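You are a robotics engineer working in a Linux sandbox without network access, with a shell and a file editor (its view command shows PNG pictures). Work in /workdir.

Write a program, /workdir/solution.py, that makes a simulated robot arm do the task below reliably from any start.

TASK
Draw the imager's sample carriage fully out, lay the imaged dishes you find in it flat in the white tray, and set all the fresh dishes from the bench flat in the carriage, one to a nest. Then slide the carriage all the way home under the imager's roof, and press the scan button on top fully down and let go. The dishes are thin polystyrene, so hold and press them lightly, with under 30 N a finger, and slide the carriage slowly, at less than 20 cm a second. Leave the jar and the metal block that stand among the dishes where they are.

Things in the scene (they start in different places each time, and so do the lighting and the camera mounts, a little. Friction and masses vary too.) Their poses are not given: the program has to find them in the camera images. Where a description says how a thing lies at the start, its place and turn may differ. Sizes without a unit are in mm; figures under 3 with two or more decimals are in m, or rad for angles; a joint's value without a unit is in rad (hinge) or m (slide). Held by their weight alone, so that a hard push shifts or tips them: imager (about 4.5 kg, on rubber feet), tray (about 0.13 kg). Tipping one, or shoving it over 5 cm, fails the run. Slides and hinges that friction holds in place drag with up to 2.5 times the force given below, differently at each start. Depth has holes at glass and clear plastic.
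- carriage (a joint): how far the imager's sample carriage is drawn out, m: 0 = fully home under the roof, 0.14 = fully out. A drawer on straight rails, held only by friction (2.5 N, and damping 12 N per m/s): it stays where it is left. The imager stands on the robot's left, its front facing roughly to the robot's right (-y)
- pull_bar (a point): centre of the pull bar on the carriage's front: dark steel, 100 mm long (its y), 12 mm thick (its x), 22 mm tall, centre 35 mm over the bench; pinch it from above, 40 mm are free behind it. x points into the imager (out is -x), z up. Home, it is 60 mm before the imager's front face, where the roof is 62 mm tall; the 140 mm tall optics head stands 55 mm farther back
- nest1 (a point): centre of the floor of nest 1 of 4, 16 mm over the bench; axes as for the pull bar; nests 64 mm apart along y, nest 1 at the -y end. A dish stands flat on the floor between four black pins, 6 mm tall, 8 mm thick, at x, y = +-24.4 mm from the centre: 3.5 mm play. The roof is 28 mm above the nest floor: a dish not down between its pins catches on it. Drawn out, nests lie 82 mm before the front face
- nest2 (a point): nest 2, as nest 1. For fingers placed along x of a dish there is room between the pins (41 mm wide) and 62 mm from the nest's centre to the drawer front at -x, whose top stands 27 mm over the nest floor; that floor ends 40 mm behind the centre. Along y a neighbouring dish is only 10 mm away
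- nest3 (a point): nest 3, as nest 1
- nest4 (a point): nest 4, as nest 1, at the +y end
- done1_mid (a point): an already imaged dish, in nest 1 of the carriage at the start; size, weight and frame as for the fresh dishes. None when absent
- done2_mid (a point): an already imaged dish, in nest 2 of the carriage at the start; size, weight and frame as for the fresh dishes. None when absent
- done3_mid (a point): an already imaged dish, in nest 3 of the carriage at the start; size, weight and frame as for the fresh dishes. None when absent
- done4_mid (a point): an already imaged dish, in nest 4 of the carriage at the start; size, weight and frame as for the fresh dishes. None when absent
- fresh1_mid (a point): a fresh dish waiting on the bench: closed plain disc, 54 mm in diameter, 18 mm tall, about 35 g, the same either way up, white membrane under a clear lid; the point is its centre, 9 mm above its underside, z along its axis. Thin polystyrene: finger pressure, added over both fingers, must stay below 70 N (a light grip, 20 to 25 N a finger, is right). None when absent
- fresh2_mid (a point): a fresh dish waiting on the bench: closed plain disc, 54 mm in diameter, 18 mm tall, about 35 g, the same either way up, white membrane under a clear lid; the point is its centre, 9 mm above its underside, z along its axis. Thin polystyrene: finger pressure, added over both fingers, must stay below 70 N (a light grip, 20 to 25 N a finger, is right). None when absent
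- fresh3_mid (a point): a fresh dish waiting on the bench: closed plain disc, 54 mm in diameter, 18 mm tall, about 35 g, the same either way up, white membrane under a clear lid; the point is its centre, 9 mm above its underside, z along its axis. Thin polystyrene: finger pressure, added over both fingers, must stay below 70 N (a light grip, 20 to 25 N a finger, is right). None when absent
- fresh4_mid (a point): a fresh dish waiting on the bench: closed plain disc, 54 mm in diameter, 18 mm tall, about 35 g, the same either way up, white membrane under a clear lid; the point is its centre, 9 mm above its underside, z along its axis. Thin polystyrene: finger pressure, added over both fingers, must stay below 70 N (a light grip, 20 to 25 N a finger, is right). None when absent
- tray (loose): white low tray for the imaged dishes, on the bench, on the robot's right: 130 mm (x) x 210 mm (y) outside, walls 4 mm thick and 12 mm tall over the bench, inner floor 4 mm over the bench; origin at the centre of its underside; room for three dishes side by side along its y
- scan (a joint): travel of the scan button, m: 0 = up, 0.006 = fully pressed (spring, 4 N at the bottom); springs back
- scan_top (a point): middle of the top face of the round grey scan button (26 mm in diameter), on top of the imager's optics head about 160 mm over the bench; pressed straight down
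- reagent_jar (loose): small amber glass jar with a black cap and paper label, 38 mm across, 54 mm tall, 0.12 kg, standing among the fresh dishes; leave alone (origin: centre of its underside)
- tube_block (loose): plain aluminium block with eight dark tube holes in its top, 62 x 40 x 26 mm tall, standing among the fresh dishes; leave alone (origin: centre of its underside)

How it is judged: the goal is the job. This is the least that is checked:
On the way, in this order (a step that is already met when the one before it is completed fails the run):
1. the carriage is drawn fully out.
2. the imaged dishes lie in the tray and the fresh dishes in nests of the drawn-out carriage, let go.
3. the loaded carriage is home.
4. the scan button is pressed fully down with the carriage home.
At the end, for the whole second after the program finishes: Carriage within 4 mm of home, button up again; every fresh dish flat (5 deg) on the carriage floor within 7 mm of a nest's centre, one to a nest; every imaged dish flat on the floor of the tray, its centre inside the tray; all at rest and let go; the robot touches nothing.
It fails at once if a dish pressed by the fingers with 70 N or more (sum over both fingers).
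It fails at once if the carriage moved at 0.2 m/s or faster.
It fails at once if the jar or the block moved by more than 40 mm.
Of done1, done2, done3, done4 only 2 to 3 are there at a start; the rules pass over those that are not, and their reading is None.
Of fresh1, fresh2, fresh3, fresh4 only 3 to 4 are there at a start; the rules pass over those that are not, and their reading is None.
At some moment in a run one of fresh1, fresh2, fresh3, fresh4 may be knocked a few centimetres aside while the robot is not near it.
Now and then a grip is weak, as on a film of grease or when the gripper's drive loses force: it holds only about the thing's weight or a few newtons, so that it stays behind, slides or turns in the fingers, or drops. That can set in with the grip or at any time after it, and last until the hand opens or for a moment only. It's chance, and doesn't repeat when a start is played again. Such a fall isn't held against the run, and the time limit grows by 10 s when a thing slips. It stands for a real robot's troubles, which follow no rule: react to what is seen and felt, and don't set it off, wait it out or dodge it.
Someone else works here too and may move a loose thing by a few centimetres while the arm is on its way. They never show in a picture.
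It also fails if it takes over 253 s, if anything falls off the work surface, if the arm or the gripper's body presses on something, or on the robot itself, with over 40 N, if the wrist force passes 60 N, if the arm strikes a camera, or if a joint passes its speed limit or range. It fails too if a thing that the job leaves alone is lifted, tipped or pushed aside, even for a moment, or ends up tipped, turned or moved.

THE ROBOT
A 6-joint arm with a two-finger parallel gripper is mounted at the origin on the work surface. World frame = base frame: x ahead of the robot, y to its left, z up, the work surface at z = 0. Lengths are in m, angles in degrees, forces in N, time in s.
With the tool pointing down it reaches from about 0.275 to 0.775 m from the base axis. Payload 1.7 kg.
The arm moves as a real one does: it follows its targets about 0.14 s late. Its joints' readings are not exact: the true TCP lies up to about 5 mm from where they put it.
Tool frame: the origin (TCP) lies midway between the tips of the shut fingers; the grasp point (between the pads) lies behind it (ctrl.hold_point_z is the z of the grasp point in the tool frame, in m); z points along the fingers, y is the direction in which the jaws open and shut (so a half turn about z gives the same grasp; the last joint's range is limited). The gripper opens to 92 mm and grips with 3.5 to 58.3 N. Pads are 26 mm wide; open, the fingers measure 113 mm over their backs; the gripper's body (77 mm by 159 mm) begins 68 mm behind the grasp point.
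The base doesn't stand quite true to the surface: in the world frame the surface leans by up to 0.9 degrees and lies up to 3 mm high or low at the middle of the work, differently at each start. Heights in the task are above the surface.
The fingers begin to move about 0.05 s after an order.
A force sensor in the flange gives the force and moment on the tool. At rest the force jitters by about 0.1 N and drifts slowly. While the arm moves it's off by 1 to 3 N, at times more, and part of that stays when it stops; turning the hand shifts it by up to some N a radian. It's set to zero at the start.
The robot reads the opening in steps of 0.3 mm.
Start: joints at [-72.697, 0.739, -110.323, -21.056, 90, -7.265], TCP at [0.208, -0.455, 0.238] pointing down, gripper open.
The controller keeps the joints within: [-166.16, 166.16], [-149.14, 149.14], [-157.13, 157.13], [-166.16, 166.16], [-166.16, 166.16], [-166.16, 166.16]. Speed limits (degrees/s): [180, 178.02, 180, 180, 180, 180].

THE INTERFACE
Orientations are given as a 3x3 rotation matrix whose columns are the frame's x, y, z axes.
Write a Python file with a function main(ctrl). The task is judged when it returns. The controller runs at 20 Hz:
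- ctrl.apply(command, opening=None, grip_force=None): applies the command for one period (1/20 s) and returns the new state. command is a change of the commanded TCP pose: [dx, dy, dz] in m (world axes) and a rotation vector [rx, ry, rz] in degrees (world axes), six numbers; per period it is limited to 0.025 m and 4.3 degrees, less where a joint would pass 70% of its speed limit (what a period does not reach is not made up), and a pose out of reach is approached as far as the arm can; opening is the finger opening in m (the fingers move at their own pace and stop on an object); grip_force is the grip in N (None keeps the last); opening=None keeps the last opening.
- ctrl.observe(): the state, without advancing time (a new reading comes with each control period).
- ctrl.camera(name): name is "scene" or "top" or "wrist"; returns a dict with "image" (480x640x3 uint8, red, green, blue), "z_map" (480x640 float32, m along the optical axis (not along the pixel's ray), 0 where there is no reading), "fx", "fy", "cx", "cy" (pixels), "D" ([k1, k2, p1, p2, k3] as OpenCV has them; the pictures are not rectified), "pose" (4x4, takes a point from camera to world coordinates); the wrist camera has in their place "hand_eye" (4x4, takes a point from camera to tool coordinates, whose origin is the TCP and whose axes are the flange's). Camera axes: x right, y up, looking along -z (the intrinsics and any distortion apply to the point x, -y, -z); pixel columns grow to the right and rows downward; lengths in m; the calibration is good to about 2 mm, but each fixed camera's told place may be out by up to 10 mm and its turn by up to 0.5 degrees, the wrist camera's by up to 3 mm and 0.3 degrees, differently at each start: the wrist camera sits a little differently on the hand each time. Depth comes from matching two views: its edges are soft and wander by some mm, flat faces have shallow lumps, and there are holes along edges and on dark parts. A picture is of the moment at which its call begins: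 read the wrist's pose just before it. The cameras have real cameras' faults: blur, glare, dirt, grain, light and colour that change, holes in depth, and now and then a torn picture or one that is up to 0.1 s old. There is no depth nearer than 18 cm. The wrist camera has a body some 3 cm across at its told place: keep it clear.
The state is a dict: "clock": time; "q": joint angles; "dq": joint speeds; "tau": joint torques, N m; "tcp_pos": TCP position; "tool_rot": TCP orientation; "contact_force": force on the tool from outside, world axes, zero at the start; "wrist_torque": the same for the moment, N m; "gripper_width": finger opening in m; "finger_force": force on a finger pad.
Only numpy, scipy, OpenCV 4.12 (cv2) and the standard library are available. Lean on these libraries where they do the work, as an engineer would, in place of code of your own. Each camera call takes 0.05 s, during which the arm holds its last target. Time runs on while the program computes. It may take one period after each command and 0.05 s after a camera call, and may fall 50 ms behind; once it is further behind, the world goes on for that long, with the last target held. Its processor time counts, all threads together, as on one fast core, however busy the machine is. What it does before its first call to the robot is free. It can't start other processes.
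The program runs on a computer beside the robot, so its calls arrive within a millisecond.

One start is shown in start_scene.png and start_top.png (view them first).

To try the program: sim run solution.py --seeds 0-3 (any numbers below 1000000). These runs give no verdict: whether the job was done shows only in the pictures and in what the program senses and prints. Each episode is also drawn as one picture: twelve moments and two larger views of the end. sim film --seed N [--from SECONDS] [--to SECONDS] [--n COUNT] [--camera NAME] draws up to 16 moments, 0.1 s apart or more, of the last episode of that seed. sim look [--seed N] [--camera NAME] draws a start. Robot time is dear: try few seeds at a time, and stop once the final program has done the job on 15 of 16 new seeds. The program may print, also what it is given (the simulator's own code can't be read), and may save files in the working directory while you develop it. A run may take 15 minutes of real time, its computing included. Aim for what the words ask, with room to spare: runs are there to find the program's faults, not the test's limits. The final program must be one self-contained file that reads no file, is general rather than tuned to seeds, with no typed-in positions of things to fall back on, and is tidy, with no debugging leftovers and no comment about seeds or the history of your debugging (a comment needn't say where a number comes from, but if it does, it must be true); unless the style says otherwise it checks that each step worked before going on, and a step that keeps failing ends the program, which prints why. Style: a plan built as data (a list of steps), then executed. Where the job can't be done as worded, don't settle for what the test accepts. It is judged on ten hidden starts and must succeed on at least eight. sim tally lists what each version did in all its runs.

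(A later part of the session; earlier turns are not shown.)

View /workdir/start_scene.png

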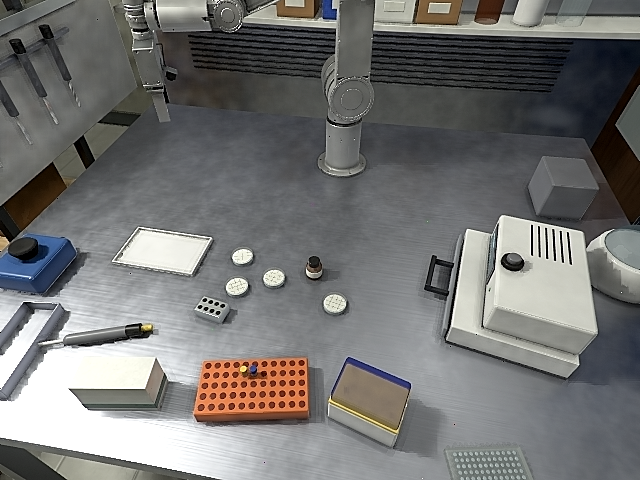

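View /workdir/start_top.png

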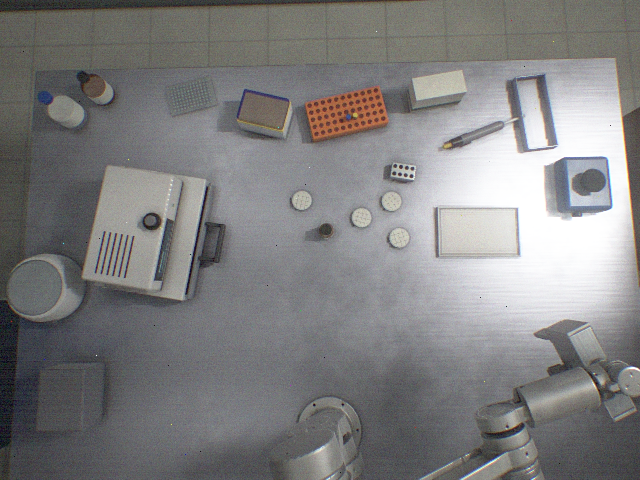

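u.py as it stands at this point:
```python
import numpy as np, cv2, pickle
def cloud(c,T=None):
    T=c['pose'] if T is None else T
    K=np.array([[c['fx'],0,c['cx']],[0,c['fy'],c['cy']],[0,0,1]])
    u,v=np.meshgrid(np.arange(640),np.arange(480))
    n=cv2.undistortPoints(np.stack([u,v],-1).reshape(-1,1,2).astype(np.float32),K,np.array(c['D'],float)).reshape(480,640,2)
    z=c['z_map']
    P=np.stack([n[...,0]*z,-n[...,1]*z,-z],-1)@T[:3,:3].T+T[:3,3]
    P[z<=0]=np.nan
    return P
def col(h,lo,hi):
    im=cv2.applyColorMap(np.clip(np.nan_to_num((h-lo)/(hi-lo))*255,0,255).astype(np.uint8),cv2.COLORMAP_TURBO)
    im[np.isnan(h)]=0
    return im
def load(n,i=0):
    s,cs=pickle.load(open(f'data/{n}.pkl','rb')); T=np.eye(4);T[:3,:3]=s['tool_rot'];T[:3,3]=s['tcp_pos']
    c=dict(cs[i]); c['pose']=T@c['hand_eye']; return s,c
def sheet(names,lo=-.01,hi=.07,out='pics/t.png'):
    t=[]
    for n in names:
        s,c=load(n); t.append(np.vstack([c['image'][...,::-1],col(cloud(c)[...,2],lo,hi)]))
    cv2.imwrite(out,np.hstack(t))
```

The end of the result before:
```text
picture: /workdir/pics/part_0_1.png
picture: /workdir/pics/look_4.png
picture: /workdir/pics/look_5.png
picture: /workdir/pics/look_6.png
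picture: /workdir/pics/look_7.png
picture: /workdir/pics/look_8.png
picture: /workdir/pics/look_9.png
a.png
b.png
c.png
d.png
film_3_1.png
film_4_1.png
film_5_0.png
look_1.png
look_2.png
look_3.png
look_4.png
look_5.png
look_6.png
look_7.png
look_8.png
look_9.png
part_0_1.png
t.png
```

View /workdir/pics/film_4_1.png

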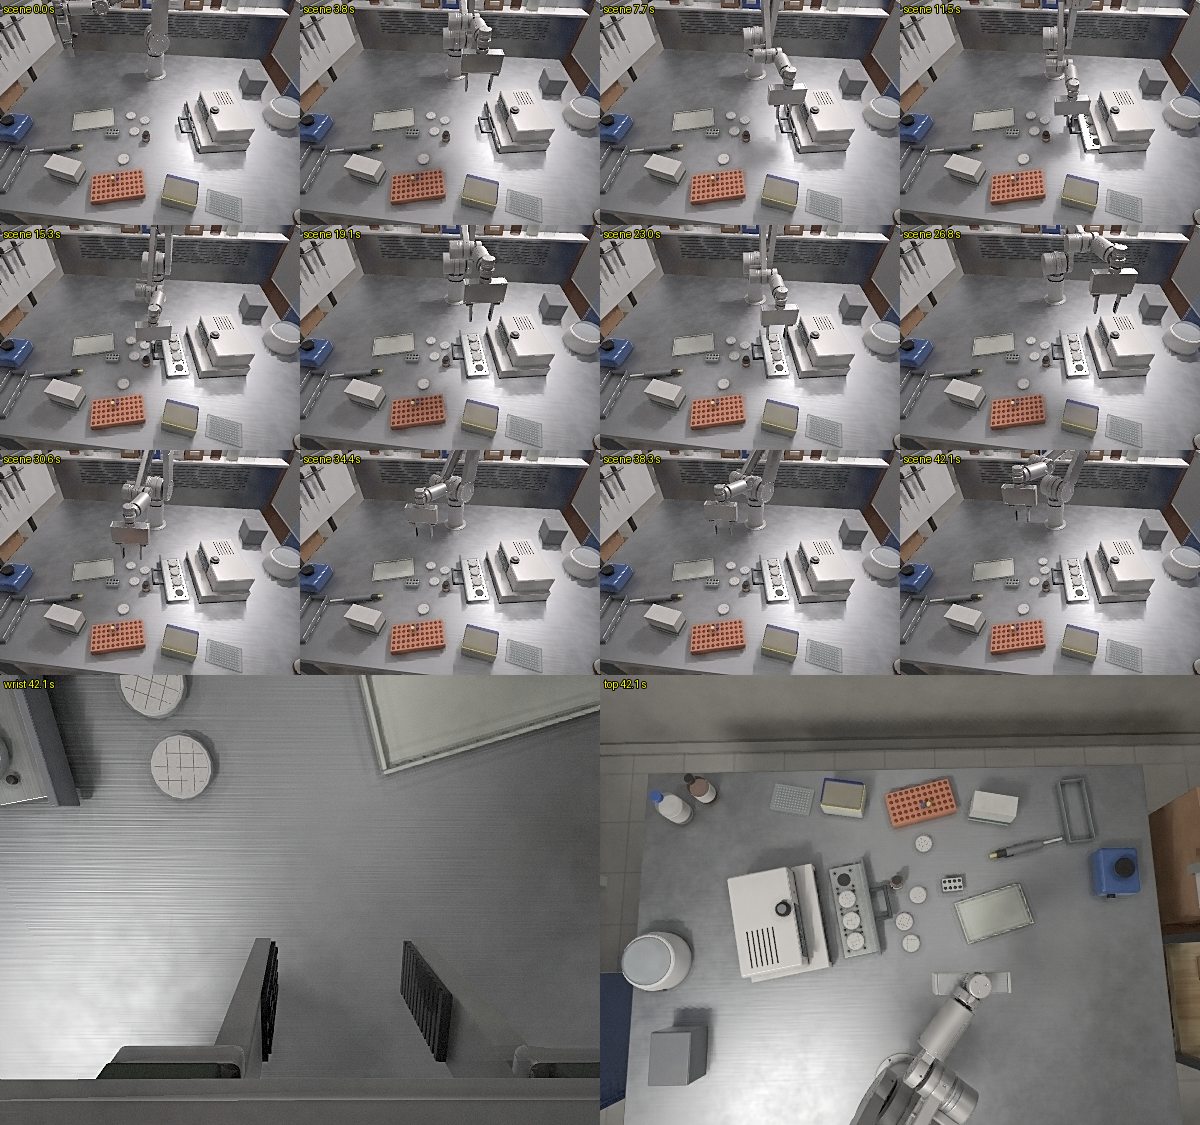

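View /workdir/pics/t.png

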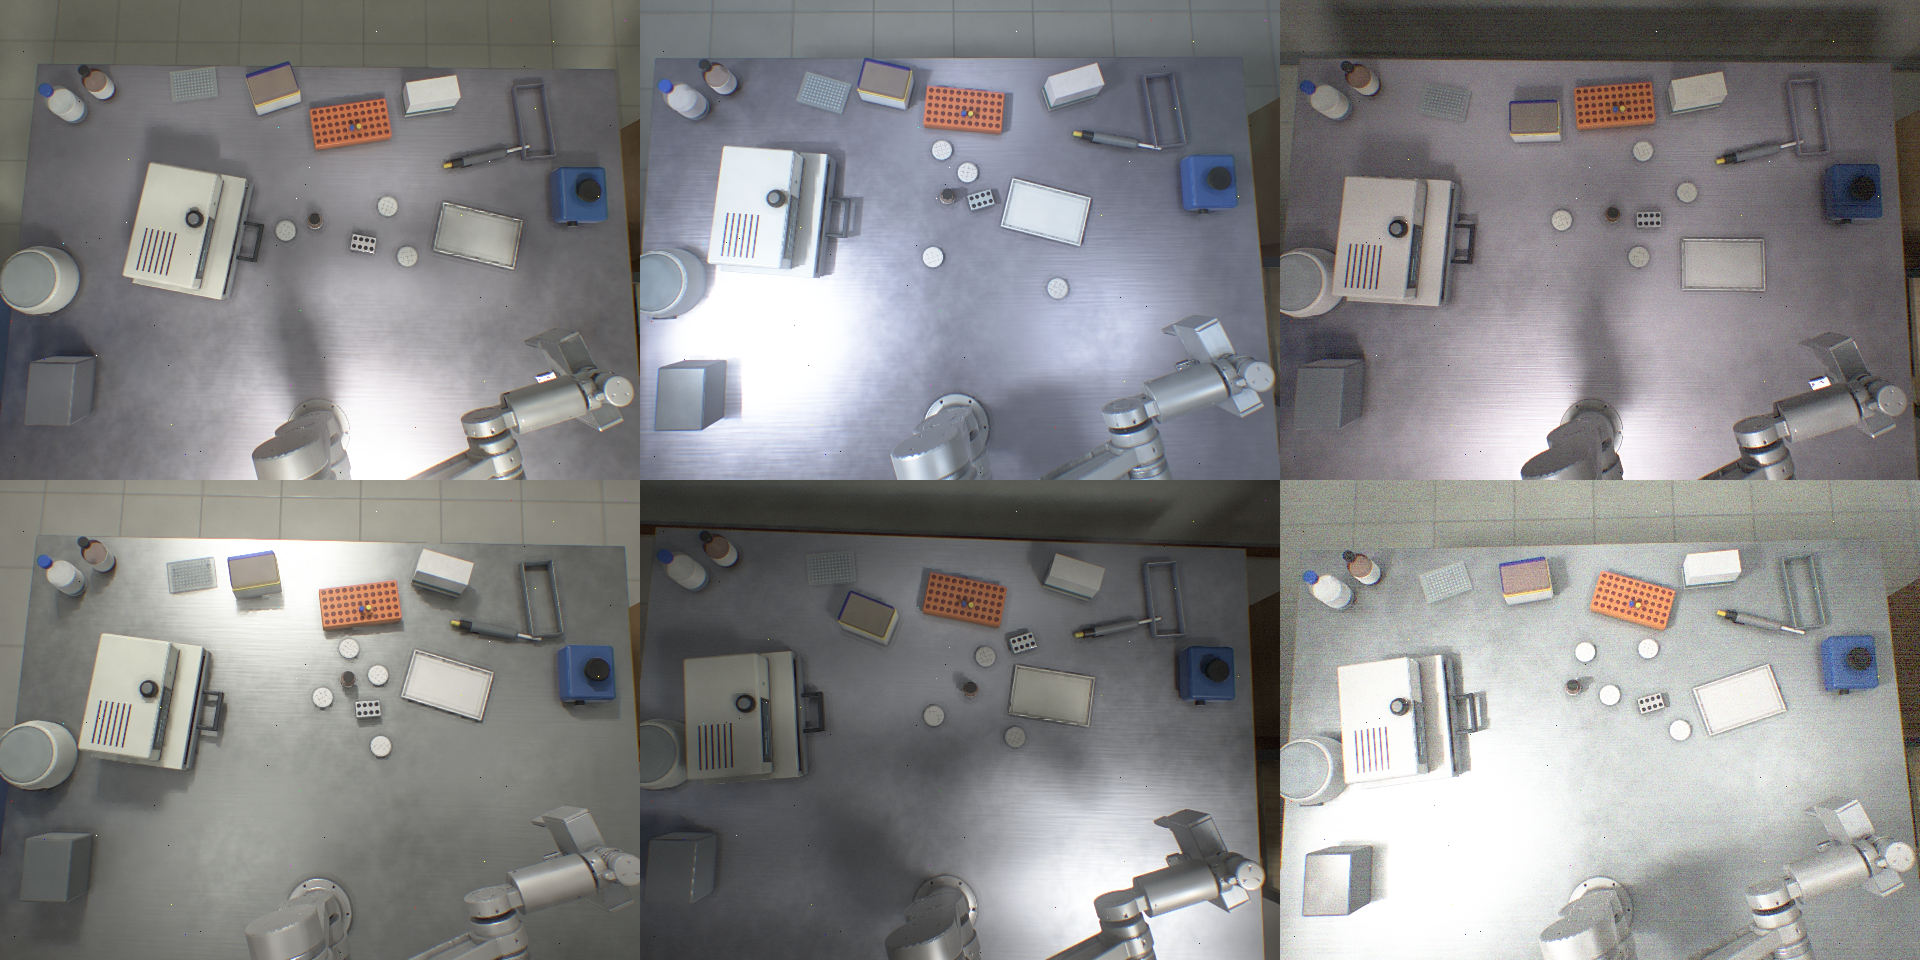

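```bash
cd /workdir; cat >> u.py <<'E'
def proj(c,P):
    q=(np.asarray(P)-c['pose'][:3,3])@c['pose'][:3,:3]
    x=q[...,0]/-q[...,2]; y=q[...,1]/q[...,2]; r=x*x+y*y; k=1+c['D'][0]*r+c['D'][1]*r*r
    return np.stack([c['fx']*x*k+c['cx'],c['fy']*y*k+c['cy']],-1)
def plane(c):
    V=cloud(c).reshape(-1,3); Q=V[abs(V[:,2])<.012]; A=np.c_[Q[:,:2],np.ones(len(Q))];m=np.ones(len(Q),bool)
    for t in(.005,.003,.002,.0015,.0015):
        k=np.linalg.lstsq(A[m],Q[m,2],rcond=None)[0]; m=abs(A@k-Q[:,2])<t
    return k,(A@k-Q[:,2])[m].std()
E
python3 - <<'E'
from u import *
for n in 'bar22 bar13 bar08 car22 car13 car08 dish22 dish12 tray open75'.split():
    s,c=load('p1_'+n); k,sd=plane(c); print(n,np.round(k,4),round(sd,5),[round(k@[*p,1],4) for p in(s['tcp_pos'][:2],(.5,.15),(.3,-.15))])
t=[]
for n,(u0,v0) in (('dish12',(300,140)),('car055',(280,220)),('car13',(270,30)),('open54',(0,0)),('shut',(290,220))):
    r=[]
    s,c=load('p1_'+n); s,c2=load('p1_'+n,1)
    im=cv2.resize(c['image'][v0:v0+160,u0:u0+160,::-1],None,fx=2.4,fy=2.4,interpolation=cv2.INTER_CUBIC)
    m=[cv2.resize((x['z_map'][v0:v0+160,u0:u0+160]>0).astype(np.uint8)*255,None,fx=2.4,fy=2.4,interpolation=0) for x in(c,c2)]
    o=im.copy(); o[cv2.morphologyEx(m[0],cv2.MORPH_GRADIENT,np.ones((2,2),np.uint8))>0]=(0,0,255)
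    t.append(np.vstack([im,o,np.dstack([m[0],m[1],m[1]])]))
cv2.imwrite('pics/t.png',np.hstack(t))
top,sc=pickle.load(open('data/p1fixed.pkl','rb'))
cv2.imwrite('pics/a.png',np.vstack([np.hstack([c['image'][...,::-1],col(cloud(c)[...,2],0,.08)]) for c in(top,sc)]))
E
```

View /workdir/pics/t.png

View /workdir/pics/a.png

```text
bar22 [-0.0076  0.0138  0.0032] 0.00069 [np.float64(0.0025), np.float64(0.0014), np.float64(-0.0012)]
bar13 [-0.0077  0.0139  0.0034] 0.00065 [np.float64(0.0027), np.float64(0.0016), np.float64(-0.001)]
bar08 [-0.0076  0.0139  0.0035] 0.00063 [np.float64(0.0029), np.float64(0.0018), np.float64(-0.0008)]
car22 [-0.0077  0.0141  0.0033] 0.00069 [np.float64(0.0024), np.float64(0.0016), np.float64(-0.0011)]
car13 [-0.0077  0.0142  0.0035] 0.00065 [np.float64(0.0026), np.float64(0.0018), np.float64(-0.0009)]
car08 [-0.0077  0.0139  0.0036] 0.00063 [np.float64(0.0029), np.float64(0.0018), np.float64(-0.0008)]
dish22 [-0.0084  0.0171  0.0053] 0.00069 [np.float64(0.0003), np.float64(0.0037), np.float64(0.0002)]
dish12 [-0.0082  0.0172  0.0056] 0.00065 [np.float64(0.0006), np.float64(0.004), np.float64(0.0005)]
tray [-0.0066  0.0195  0.0068] 0.00068 [np.float64(-0.0017), np.float64(0.0064), np.float64(0.0019)]
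open75 [-0.0066  0.0194  0.0048] 0.00068 [np.float64(-0.0001), np.float64(0.0044), np.float64(-0.0001)]
```

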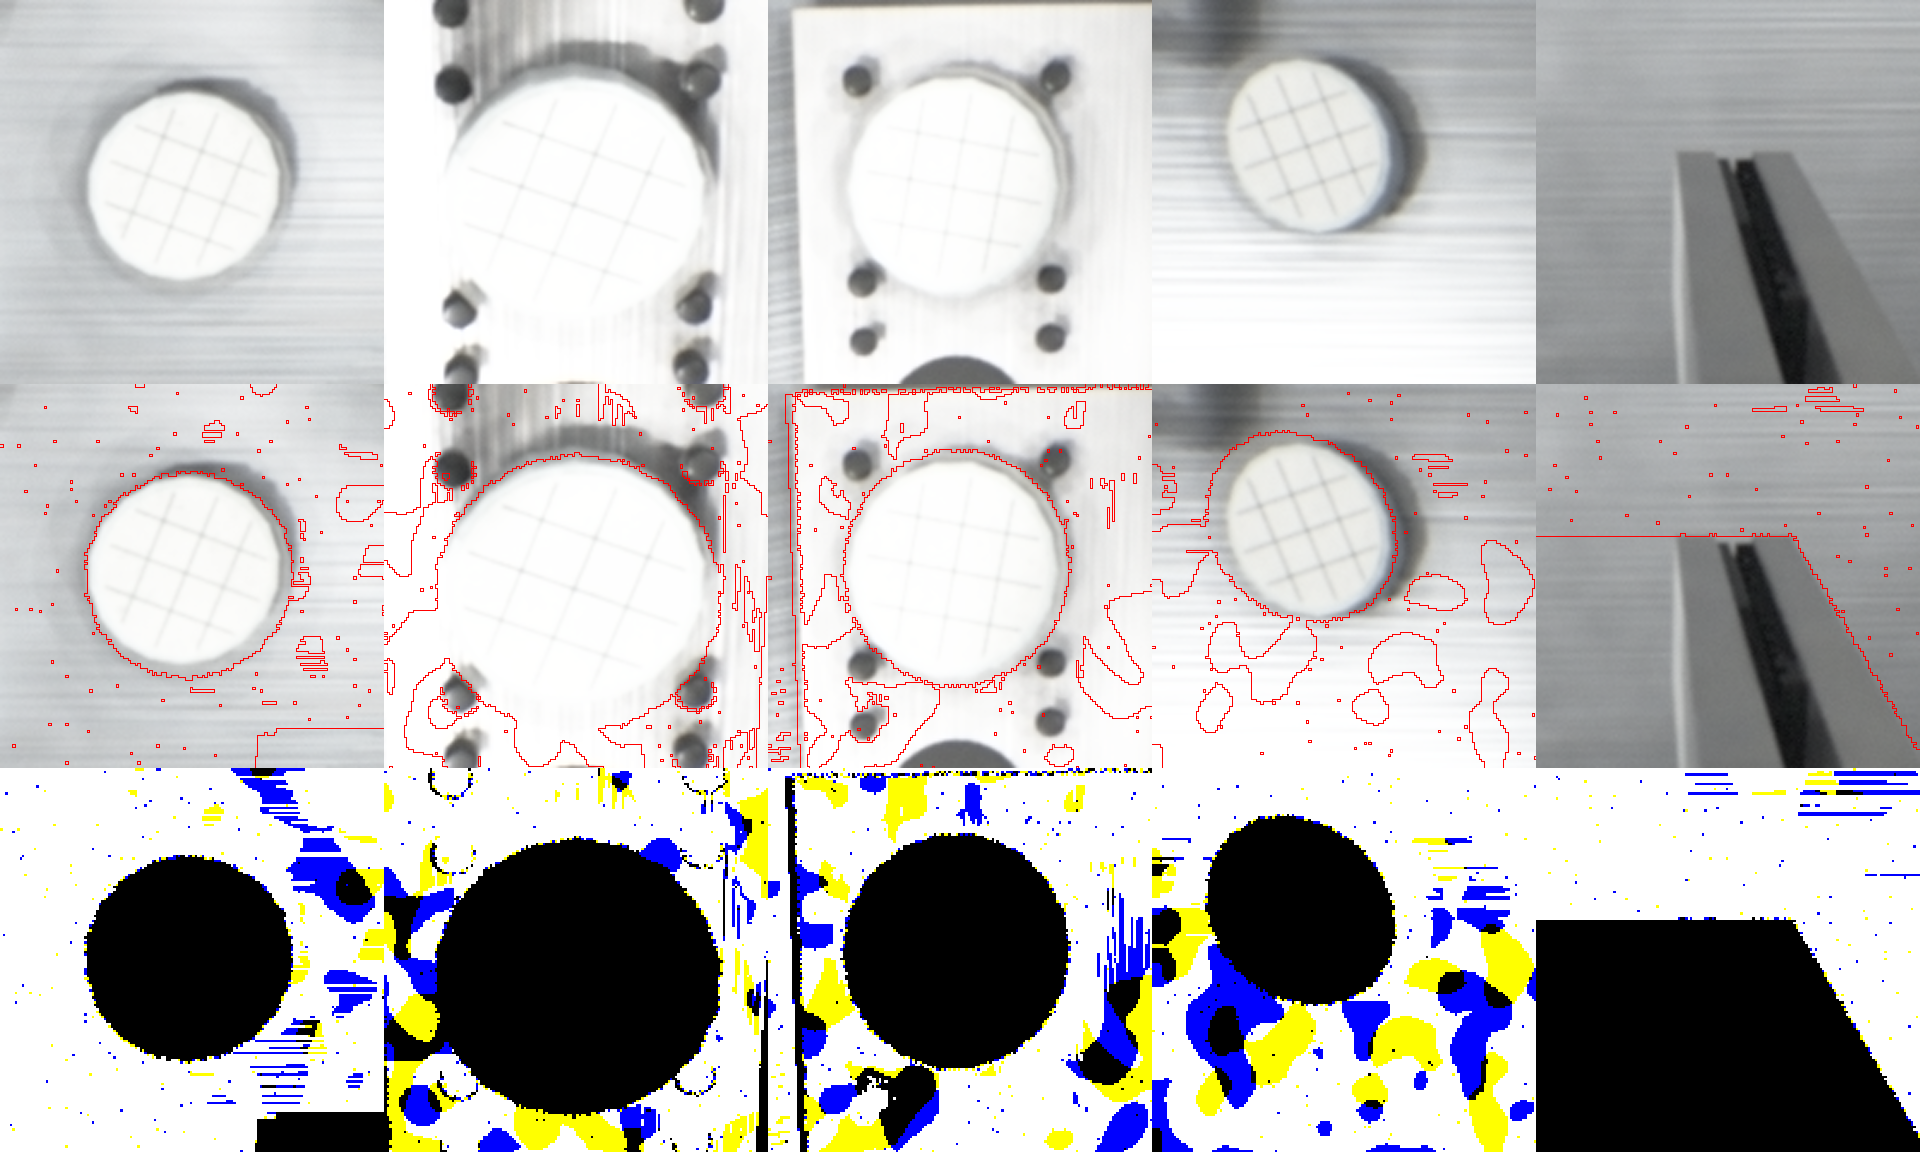

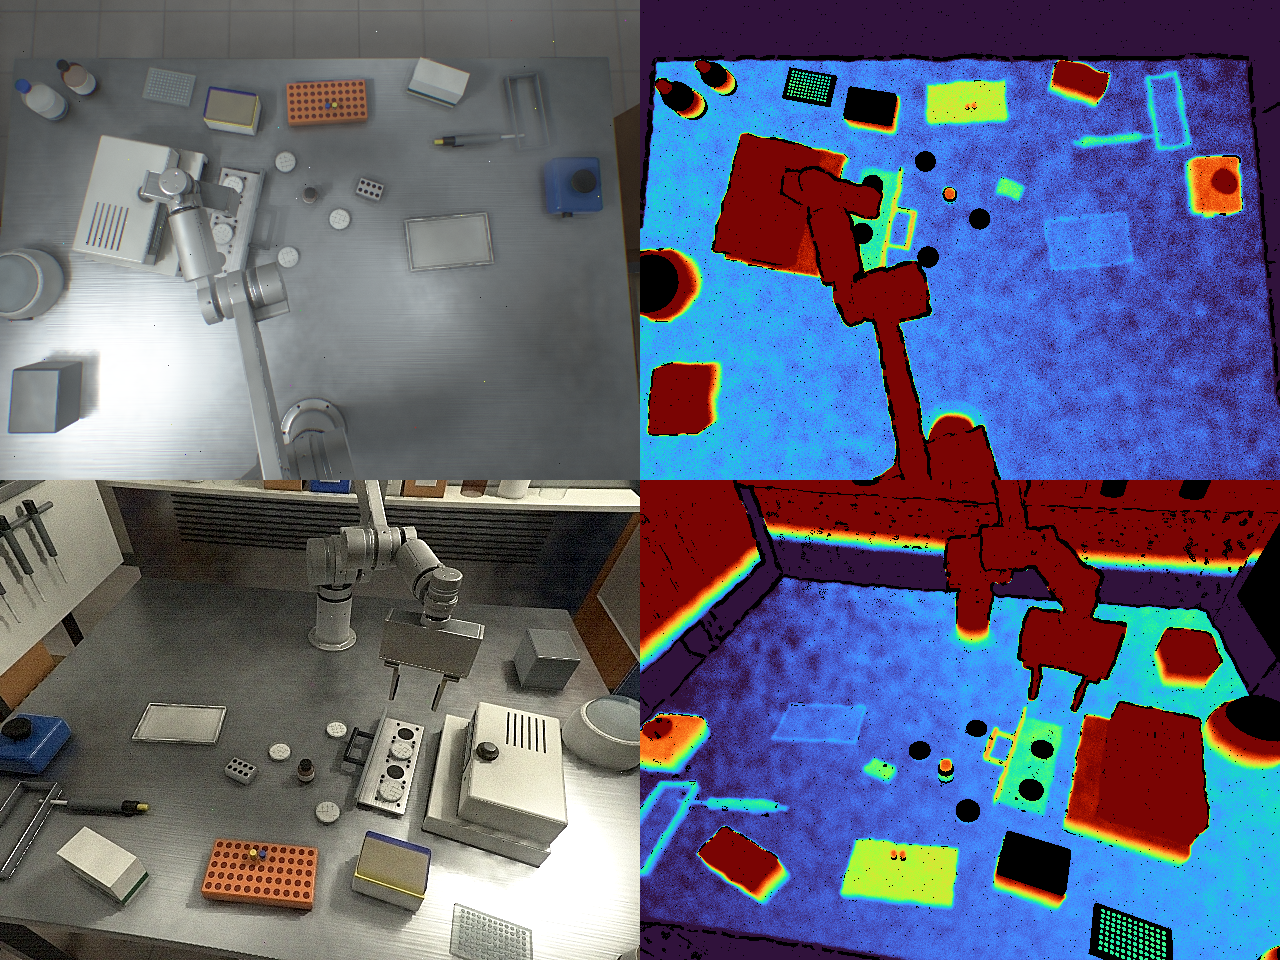

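```bash
cd /workdir; python3 - <<'E'
from u import *
L=pickle.load(open('data/p1log.pkl','rb'))
q=np.radians([s['q'] for s in L]); p=np.array([s['tcp_pos'] for s in L]); cmd=np.array([s['cmd'] for s in L])
r=p[:,0]*np.cos(q[:,0])+p[:,1]*np.sin(q[:,0]); 
a1=q[:,1];a2=q[:,1]-q[:,2]
A=np.c_[np.sin(a1),np.cos(a1),np.sin(a2),np.cos(a2),np.ones(len(q))]
kr=np.linalg.lstsq(A,r,rcond=None)[0];kz=np.linalg.lstsq(A,p[:,2],rcond=None)[0];print(kr.round(4),kz.round(4),(A@kr-r).std())
l=np.hypot(*kr[:2])+np.hypot(*kr[2:4])
for z in(0,.05,.1,.15,.2,.25,.3): print(z,np.hypot(np.sqrt(l*l-(z-kz[4])**2)+kr[4],.063))
for i in range(388,412): print(round(L[i]['clock'],2),np.round((p[i]-cmd[i])*1e3,2),np.round(L[i]['contact_force'],1),np.abs(L[i]['dq']).max().round(2))
w=np.array([s['gripper_width'] for s in L]); print((w[-52:]*1e3).round(1))
print([ (round(s['gripper_width']*1e3,1),round(s['finger_force'],1)) for s in L[180:200]])
for d in [load('p1_bar22')[1]]+[dict(pickle.load(open(f'data/s{s}.pkl','rb'))['wrist'][0]) for s in(0,1)]:
    m=(d['z_map']>0)
    print([int(np.argmax(cv2.blur(m[260:,u].astype(np.float32)[:,None],(1,3))<.1))+260 for u in(200,230,240,440,480,500)],[np.flatnonzero(np.diff(cv2.medianBlur(m.astype(np.uint8),5)[v].astype(int))).tolist() for v in(290,300,400)])
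E
```

```text
[ 3.157e-01 -3.000e-04  3.135e-01  4.000e-04  2.001e-01] [1.000e-04 3.154e-01 0.000e+00 3.138e-01 3.620e-02] 0.0007259524857887234
0 0.8306306978589231
0.05 0.8315169752249499
0.1 0.8284324170187107
0.15 0.8213177409531971
0.2 0.8100315974981018
0.25 0.7943357511568574
0.3 0.7738674271613788
20.2 [0.28 0.04 0.89] [-9.5 -2.6  0.3] 0.36
20.25 [ 0.24 -0.    0.82] [-9.8 -2.4  0. ] 0.2
20.4 [ 0.91 -0.19  1.92] [-9.9 -2.7  0. ] 0.57
20.45 [ 3.1  -0.67  5.39] [-9.6 -2.4  0.1] 3.6
20.5 [ 6.34 -1.3  10.54] [-9.3 -2.9  0.3] 9.51
20.55 [ 9.62 -1.77 15.72] [-9.2 -3.1  0.5] 16.68
20.6 [11.96 -2.14 19.42] [-8.  -2.9  0.7] 22.72
20.65 [13.   -2.43 21.11] [-8.7 -3.2  0.3] 27.53
20.7 [12.71 -2.52 20.72] [-8.3 -2.6 -1. ] 30.25
20.75 [11.25 -2.42 18.5 ] [-11.1  -2.7  -1.3] 30.31
20.8 [ 8.6  -2.14 14.5 ] [-10.3  -3.5  -0. ] 27.41
20.85 [ 5.13 -1.68  9.2 ] [-9.6 -3.   0.7] 21.68
20.9 [ 1.87 -1.25  4.24] [-10.   -2.7  -1.7] 14.15
20.95 [ 0.04 -0.99  1.36] [-10.2  -2.7  -0.2] 7.84
21.0 [-0.36 -0.65  0.46] [-10.2  -2.8   0.1] 4.37
21.05 [ 0.09 -0.38  0.77] [-9.9 -2.7  0.3] 2.67
21.1 [ 0.41 -0.23  1.07] [-9.5 -2.5  0.5] 1.21
21.15 [ 0.57 -0.18  1.23] [-9.4 -2.4  0.1] 0.55
21.2 [ 0.61 -0.13  1.27] [-9.7 -2.4  0.4] 0.26
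21.25 [ 0.66 -0.14  1.31] [-9.6 -2.6  0.1] 0.19
21.3 [ 0.67 -0.1   1.34] [-9.7 -2.1  0.2] 0.13
21.35 [ 0.67 -0.07  1.35] [-9.8 -2.7  0.2] 0.07
21.5 [ 0.47 -0.13  2.29] [-9.8 -2.3 -0.2] 0.53
21.55 [ 0.41 -0.15  5.36] [-10.4  -1.9   0.1] 2.8
[75.1 75.1 75.1 69.3 58.5 46.  33.2 19.8  7.9  2.6  0.9  0.6  0.6  0.6
  0.6  0.6  0.6  0.6  0.6  0.6  0.6  0.6  0.6  6.4 16.9 29.4 42.5 50.1
 52.7 53.5 53.8 53.8 53.8 54.1 54.1 54.1 54.1 54.1 54.1 54.1 54.1 54.1
 54.1 54.1 54.1 54.1 54.1 54.1 54.1 54.1 54.1 54.1]
[(45.1, 0.0), (45.1, 0.0), (45.1, 0.0), (39.3, 0.0), (28.5, 0.0), (16.0, 0.0), (12.2, 13.9), (12.2, 13.9), (12.2, 13.9), (12.2, 13.9), (12.2, 13.9), (12.2, 13.9), (12.2, 13.9), (12.2, 13.9), (12.2, 13.9), (12.2, 13.9), (12.2, 13.9), (12.2, 13.9), (12.2, 13.9), (12.2, 13.9)]
[284, 284, 280, 284, 284, 283] [[43, 71, 126, 136, 170, 268, 271, 276, 407, 582], [47, 69, 158, 277, 407, 574], [240, 257, 272, 275, 316, 409]]
[284, 284, 284, 284, 284, 284] [[69, 85, 89, 92, 138, 254, 283, 293, 404, 521], [121, 257, 312, 321, 403, 534], [240, 317, 343, 407]]
[283, 283, 282, 282, 282, 281] [[128, 247, 397, 516], [111, 247, 397, 528], [229, 362, 379, 398]]
```

```bash
cd /workdir; mkdir -p snaps; cat > probe2.py <<'E'
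import numpy as np, pickle
def main(ctrl):
    out={'s':ctrl.observe()}
    for n in ('top','wrist'):
        out[n]=[ctrl.camera(n) for _ in range(3)]
    tag='%.4f_%.4f'%tuple(out['top'][0]['pose'][:2,3]); print(tag)
    pickle.dump(out,open(f'snaps/{tag}.pkl','wb'))
E
sim run probe2.py --seeds 2-25 > snaps/log.txt; python3 - <<'E'
import re,os
t=open('snaps/log.txt').read()
for s,tag in re.findall(r'seed (\d+): ran.*?printed:\s+(\S+)',t,re.S): os.rename(f'snaps/{tag}.pkl',f'snaps/{s}.pkl')
E
cp data/s0.pkl snaps/0.pkl; cp data/s1.pkl snaps/1.pkl; ls snaps; df -h . | tail -1
python3 - <<'E'
from u import *
t=[]
for s in range(2,26):
    d=pickle.load(open(f'snaps/{s}.pkl','rb')); c=d['top'][0]
    P=cloud(c); V=P.reshape(-1,3);Q=V[(V[:,0]>.15)&(V[:,0]<.75)&(abs(V[:,1])<.55)&(abs(V[:,2])<.04)]
    A=np.c_[Q[:,:2],np.ones(len(Q))];m=np.ones(len(Q),bool)
    for th in(.02,.01,.005,.004):
        k=np.linalg.lstsq(A[m],Q[m,2],rcond=None)[0]; m=abs(A@k-Q[:,2])<th
    im=col(P[...,2]-P[...,:2]@k[:2]-k[2],-.01,.06)[70:330,80:560].copy(); cv2.putText(im,str(s),(5,250),0,.8,(255,255,255),2); t.append(im)
cv2.imwrite('pics/t.png',np.vstack([np.hstack(t[i:i+4]) for i in range(0,24,4)]))
E
```

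View /workdir/pics/t.png

```text
0.pkl
1.pkl
10.pkl
11.pkl
12.pkl
13.pkl
14.pkl
15.pkl
16.pkl
17.pkl
18.pkl
19.pkl
2.pkl
20.pkl
21.pkl
22.pkl
23.pkl
24.pkl
25.pkl
3.pkl
4.pkl
5.pkl
6.pkl
7.pkl
8.pkl
9.pkl
log.txt
/dev/vda        252G  2.8G   79G   4% /
```

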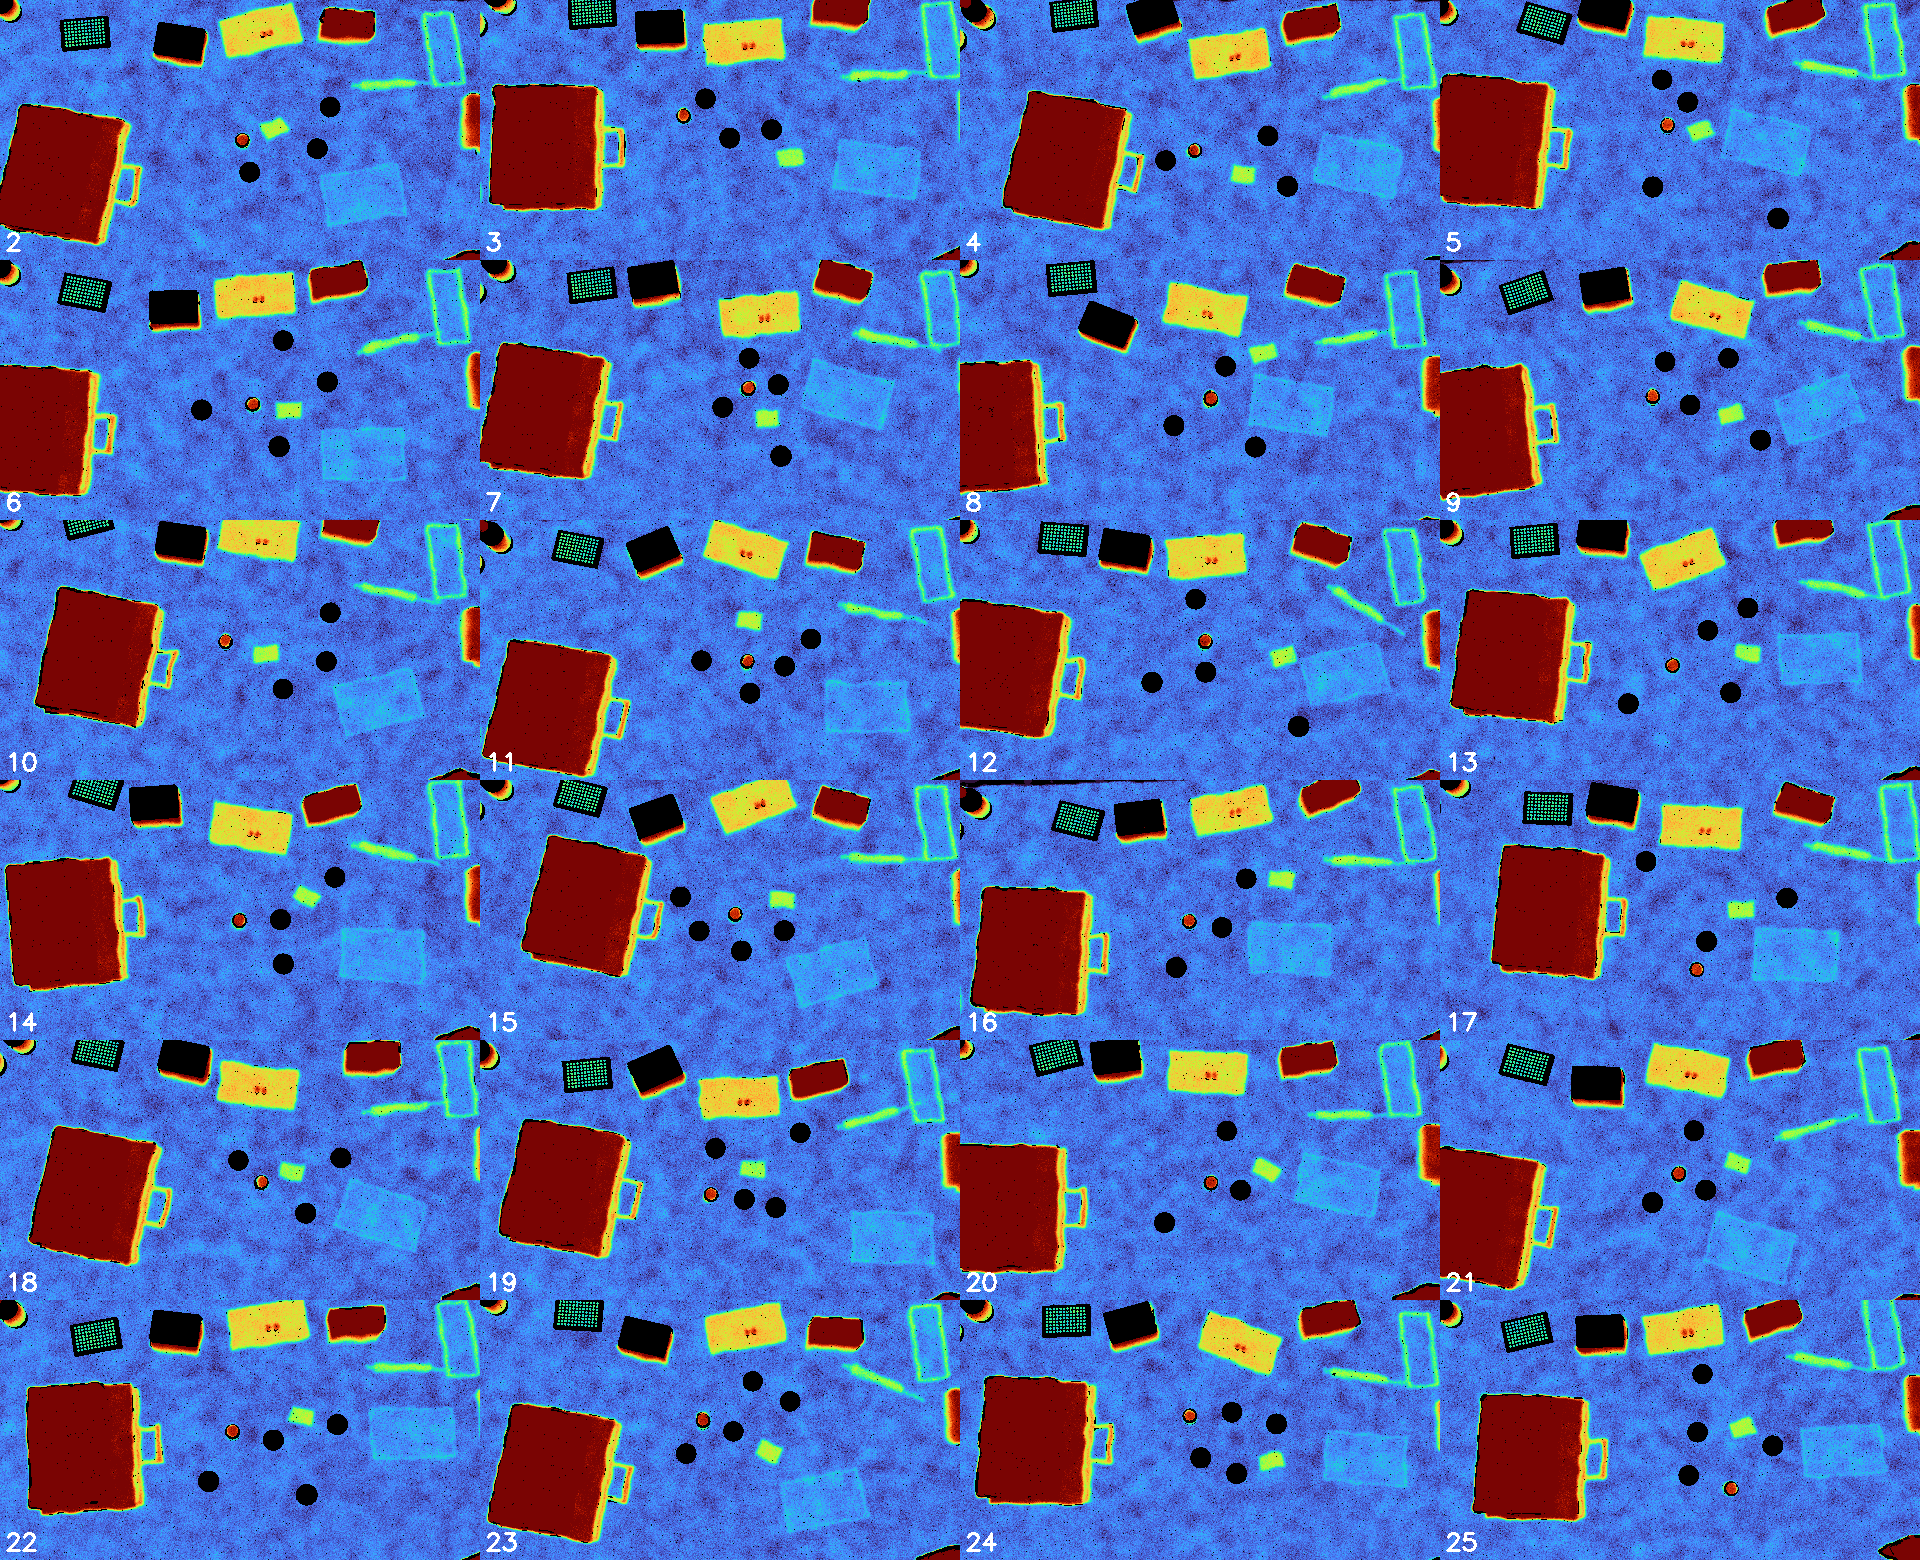

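```bash
cd /workdir; python3 - <<'E'
from u import *
def ortho(n,ctr,ang,half,res=.0005):
    s,c=load(n); s,c2=load(n,1)
    z=np.stack([c['z_map'],c2['z_map']]); c['z_map']=z.sum(0)/np.maximum((z>0).sum(0),1)
    k,_=plane(c); P=cloud(c).reshape(-1,3); P=P[np.isfinite(P[:,0])]; h=P[:,2]-P[:,:2]@k[:2]-k[2]
    a=np.radians(ang); L=(P[:,:2]-ctr)@np.array([[np.cos(a),-np.sin(a)],[np.sin(a),np.cos(a)]])
    return L*1e3,h*1e3
def prof(L,h,sel,ax,rng,st=2):
    print('  ',[(x,round(float(np.percentile(h[m],75)),1)) for x in np.arange(*rng,st).tolist() if (m:=sel&(abs(L[:,ax]-x)<st/2)).sum()>3])
for n in('p1_bar13','p1_bar22'):
    L,h=ortho(n,(.5186,.2412),77.9,0)
    print(n);prof(L,h,abs(L[:,1])<25,0,(-14,70)); prof(L,h,abs(L[:,0]-25)<10,1,(-56,57)); prof(L,h,abs(L[:,0])<3,1,(-56,57))
    m=(abs(h-43)<3)&(abs(L[:,0]-49)<8); print(np.percentile(L[m,1],[.2,99.8]))
L,h=ortho('p1_car22',(.492,.1006),77.9,0); m=(abs(h-16)<2)&(abs(L[:,0]-110)<40);print('floor',np.percentile(L[m,1],[.3,99.7]),np.median(h[m])); prof(L,h,abs(L[:,1]+30)<10,0,(40,210),4)
L,h=ortho('p1_btn',(.5186,.2412),77.9,0); m=h>156; c=L[m].mean(0); print('button',c,np.median(h[m])); r=np.hypot(*(L-c).T)[:,None]; prof(r,h,h>100,0,(1,30))
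# frame agreement
for s in range(26):
    d=pickle.load(open(f'snaps/{s}.pkl','rb')); o=[]
    for n in('top','wrist'):
        z=np.stack([c['z_map'] for c in d[n]]); g=np.stack([cv2.blur(c['image'].mean(2),(5,5)) for c in d[n]]); ok=(z>0).all(0)
        o+=[n,round(float((np.ptp(z,axis=0)[ok]>.03).mean()),4),(abs(g-np.median(g,0))>25).mean((1,2)).round(3).tolist(),round(float(((z>0).any(0)&~ok).mean()),2)]
    print(s,o)
E
```

```text
p1_bar13
   [(-14, 0.4), (-12, 1.7), (-10, 12.5), (-8, 30.5), (-6, 43.1), (-4, 45.5), (-2, 45.7), (0, 45.7), (2, 45.6), (4, 45.0), (6, 43.8), (12, 0.4), (14, 0.4), (16, 0.5), (18, 0.4), (20, 0.5), (22, 0.4), (24, 0.4), (26, 0.5), (28, 0.4), (30, 0.3), (32, 0.3), (34, 0.3), (36, 0.3), (38, 0.3), (40, 0.3), (42, 0.3), (44, 0.3), (46, 0.4), (48, 39.4), (50, 42.5), (52, 42.5), (54, 42.4), (56, 41.7), (58, 56.3), (60, 59.7), (62, 61.4), (64, 61.7), (66, 61.7), (68, 61.8)]
   [(-56, 0.5), (-54, 0.3), (-52, 0.5), (-50, 0.4), (-48, 0.4), (-46, 0.3), (-44, 0.3), (-42, 0.4), (-40, 30.7), (-38, 35.1), (-36, 35.4), (-34, 35.5), (-32, 35.1), (-30, 31.9), (-28, 24.2), (-26, 11.0), (-24, 3.6), (-22, 0.5), (-20, 0.4), (-18, 0.4), (-16, 0.5), (-14, 0.4), (-12, 0.4), (-10, 0.4), (-8, 0.3), (-6, 0.3), (-4, 0.5), (-2, 0.1), (0, 0.4), (2, 0.4), (4, 0.7), (6, 0.6), (8, 0.4), (10, 0.2), (12, 0.3), (14, 0.3), (16, 0.4), (18, 0.2), (20, 0.2), (22, 0.4), (24, 0.3), (26, 0.4), (28, 0.5), (30, 0.4), (32, 0.3), (34, 0.3), (36, 0.3), (38, 0.2), (40, 0.3), (42, 0.2), (44, 0.1), (46, 0.3), (48, 0.4), (50, 33.3), (52, 35.2), (54, 35.3), (56, 35.5)]
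   [(-56, 0.2), (-54, 0.5), (-52, 0.7), (-50, 0.3), (-48, 0.6), (-46, 0.2), (-44, 0.3), (-42, 0.4), (-40, 43.3), (-38, 45.1), (-36, 45.7), (-34, 45.8), (-32, 45.5), (-30, 45.5), (-28, 45.5), (-26, 45.2), (-24, 45.5), (-22, 45.6), (-20, 45.5), (-18, 45.4), (-16, 45.7), (-14, 45.6), (-12, 45.7), (-10, 45.7), (-8, 45.5), (-6, 45.8), (-4, 45.8), (-2, 45.8), (0, 45.6), (2, 45.8), (4, 45.6), (6, 45.6), (8, 45.4), (10, 45.8), (12, 45.5), (14, 45.8), (16, 45.6), (18, 45.8), (20, 45.9), (22, 45.6), (24, 45.7), (26, 45.5), (28, 45.7), (30, 45.5), (32, 45.5), (34, 45.6), (36, 45.6), (38, 45.7), (40, 45.6), (42, 45.6), (44, 45.5), (46, 45.6), (48, 45.6), (50, 45.5), (52, 45.6), (54, 45.5), (56, 45.5)]
[-134.9816568   129.24659753]
p1_bar22
   [(-14, 0.4), (-12, 0.6), (-10, 5.4), (-8, 18.5), (-6, 38.6), (-4, 44.6), (-2, 45.5), (0, 45.6), (2, 45.5), (4, 45.2), (6, 44.4), (10, 0.3), (12, 0.2), (14, 0.1), (16, 0.2), (18, 0.4), (20, 0.7), (22, 0.6), (24, 0.7), (26, 0.5), (28, 0.7), (30, 0.5), (32, 0.4), (34, 0.7), (36, 0.4), (38, 0.3), (40, 0.4), (42, 0.4), (44, 0.4), (46, 0.5), (48, 37.6), (50, 42.3), (52, 42.6), (54, 42.5), (56, 41.8), (60, 59.0), (62, 61.0), (64, 61.7), (66, 61.8), (68, 61.9)]
   [(-56, 0.4), (-54, 0.2), (-52, 0.4), (-50, 0.2), (-48, 0.3), (-46, 0.3), (-44, 0.3), (-42, 0.4), (-40, 27.1), (-38, 34.8), (-36, 35.5), (-34, 35.4), (-32, 35.4), (-30, 32.1), (-28, 21.9), (-26, 10.2), (-24, 1.8), (-22, 0.8), (-20, 0.2), (-18, 0.2), (-16, 0.3), (-14, 0.5), (-12, 0.3), (-10, 0.5), (-8, 0.7), (-6, 0.8), (-4, 0.6), (-2, 0.9), (0, 0.4), (2, 0.7), (4, 0.6), (6, 0.6), (8, 0.4), (10, 0.6), (12, 0.6), (14, 0.7), (16, 0.4), (18, 0.6), (20, 0.5), (22, 0.3), (24, 0.7), (26, 0.5), (28, 0.5), (30, 0.4), (32, 0.7), (34, 0.4), (36, 0.5), (38, 0.7), (40, 0.6), (42, 0.4), (44, 0.6), (46, 0.4), (48, 0.3), (50, 33.1), (52, 35.0), (54, 35.2), (56, 35.3)]
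   [(-56, 0.2), (-54, 0.3), (-52, 0.8), (-50, 0.2), (-48, 0.8), (-46, 0.3), (-44, 0.6), (-42, 0.6), (-40, 37.4), (-38, 45.4), (-36, 45.5), (-34, 45.3), (-32, 45.8), (-30, 45.7), (-28, 45.8), (-26, 45.6), (-24, 45.5), (-22, 45.7), (-20, 45.8), (-18, 45.6), (-16, 45.5), (-14, 45.5), (-12, 45.3), (-10, 45.2), (-8, 45.2), (-6, 45.2), (-4, 45.2), (-2, 45.2), (0, 45.5), (2, 45.5), (4, 45.8), (6, 45.5), (8, 45.5), (10, 45.5), (12, 45.6), (14, 45.9), (16, 45.5), (18, 45.7), (20, 45.5), (22, 45.5), (24, 45.9), (26, 45.5), (28, 45.7), (30, 45.6), (32, 45.5), (34, 45.5), (36, 45.4), (38, 45.3), (40, 45.7), (42, 45.7), (44, 45.1), (46, 45.4), (48, 46.0), (50, 45.6), (52, 45.9), (54, 45.3), (56, 44.7)]
[-136.83689426  157.19217302]
floor [-123.8124443   148.78137512] 15.421573859616664
   [(40, 34.9), (44, 35.3), (48, 35.3), (52, 40.0), (56, 42.4), (60, 38.1), (64, 15.8), (68, 16.0), (72, 15.8), (76, 15.5), (80, 15.8), (84, 16.0), (88, 16.1), (92, 15.9), (96, 15.9), (100, 15.8), (104, 15.9), (108, 16.3), (112, 16.2), (116, 16.0), (120, 16.1), (124, 16.1), (128, 16.1), (132, 16.0), (136, 16.0), (140, 15.8), (144, 15.9), (148, 15.7), (152, 15.6), (156, 15.7), (160, 15.6), (164, 3.6), (168, 0.6), (172, 0.4), (176, 0.2), (180, 0.3), (184, 0.3), (188, 0.3), (192, 0.4), (196, 0.6), (200, 0.5), (204, 58.8), (208, 61.2)]
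button [141.16136554 -10.01601596] 161.0073192872708
   [(1, 161.6), (3, 161.6), (5, 161.7), (7, 161.7), (9, 161.5), (11, 160.9), (13, 157.4), (15, 152.1), (17, 151.7), (19, 151.2), (21, 148.9), (23, 139.8), (25, 139.7), (27, 139.5), (29, 139.5)]
0 ['top', 0.0023, [0.0, 0.0, 0.0], 0.03, 'wrist', 0.0, [0.0, 0.0, 0.0], 0.09]
1 ['top', 0.0023, [0.0, 0.0, 0.0], 0.03, 'wrist', 0.0, [0.0, 0.0, 0.0], 0.04]
2 ['top', 0.0022, [0.0, 0.0, 0.0], 0.03, 'wrist', 0.0, [0.0, 0.0, 0.0], 0.02]
3 ['top', 0.0025, [0.0, 0.0, 0.0], 0.04, 'wrist', 0.0, [0.0, 0.0, 0.0], 0.02]
4 ['top', 0.0028, [0.0, 0.0, 0.0], 0.03, 'wrist', 0.0, [0.0, 0.0, 0.0], 0.06]
5 ['top', 0.0023, [0.0, 0.0, 0.0], 0.03, 'wrist', 0.0, [0.0, 0.0, 0.0], 0.02]
6 ['top', 0.0026, [0.0, 0.0, 0.0], 0.03, 'wrist', 0.0, [0.0, 0.0, 0.0], 0.04]
7 ['top', 0.0023, [0.0, 0.0, 0.0], 0.03, 'wrist', 0.0, [0.0, 0.0, 0.0], 0.04]
8 ['top', 0.0017, [0.0, 0.0, 0.0], 0.04, 'wrist', 0.0, [0.0, 0.0, 0.0], 0.12]
9 ['top', 0.0027, [0.0, 0.0, 0.0], 0.03, 'wrist', 0.0, [0.0, 0.0, 0.0], 0.03]
10 ['top', 0.0024, [0.0, 0.0, 0.0], 0.04, 'wrist', 0.0, [0.0, 0.0, 0.0], 0.03]
11 ['top', 0.0026, [0.006, 0.318, 0.158], 0.03, 'wrist', 0.0, [0.0, 0.0, 0.0], 0.12]
12 ['top', 0.0023, [0.0, 0.0, 0.0], 0.04, 'wrist', 0.0, [0.0, 0.005, 0.0], 0.02]
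13 ['top', 0.0025, [0.0, 0.0, 0.0], 0.03, 'wrist', 0.0, [0.0, 0.0, 0.0], 0.02]
14 ['top', 0.0025, [0.0, 0.098, 0.031], 0.03, 'wrist', 0.0, [0.0, 0.0, 0.0], 0.03]
15 ['top', 0.0024, [0.0, 0.0, 0.0], 0.03, 'wrist', 0.0, [0.0, 0.0, 0.0], 0.06]
16 ['top', 0.003, [0.0, 0.0, 0.0], 0.03, 'wrist', 0.0, [0.004, 0.071, 0.0], 0.05]
17 ['top', 0.0017, [0.0, 0.0, 0.0], 0.03, 'wrist', 0.0, [0.0, 0.0, 0.0], 0.02]
18 ['top', 0.002, [0.0, 0.0, 0.0], 0.03, 'wrist', 0.0, [0.0, 0.0, 0.0], 0.05]
19 ['top', 0.0025, [0.0, 0.0, 0.0], 0.04, 'wrist', 0.0, [0.0, 0.01, 0.0], 0.04]
20 ['top', 0.0027, [0.038, 0.31, 0.128], 0.03, 'wrist', 0.0, [0.0, 0.0, 0.0], 0.14]
21 ['top', 0.0017, [0.0, 0.0, 0.0], 0.03, 'wrist', 0.0, [0.0, 0.0, 0.0], 0.05]
22 ['top', 0.0022, [0.0, 0.149, 0.021], 0.03, 'wrist', 0.0, [0.0, 0.0, 0.0], 0.05]
23 ['top', 0.0024, [0.0, 0.0, 0.0], 0.03, 'wrist', 0.0, [0.0, 0.0, 0.0], 0.1]
24 ['top', 0.0024, [0.0, 0.0, 0.0], 0.03, 'wrist', 0.0, [0.0, 0.0, 0.0], 0.1]
25 ['top', 0.0019, [0.0, 0.0, 0.0], 0.04, 'wrist', 0.0, [0.0, 0.0, 0.0], 0.02]
```

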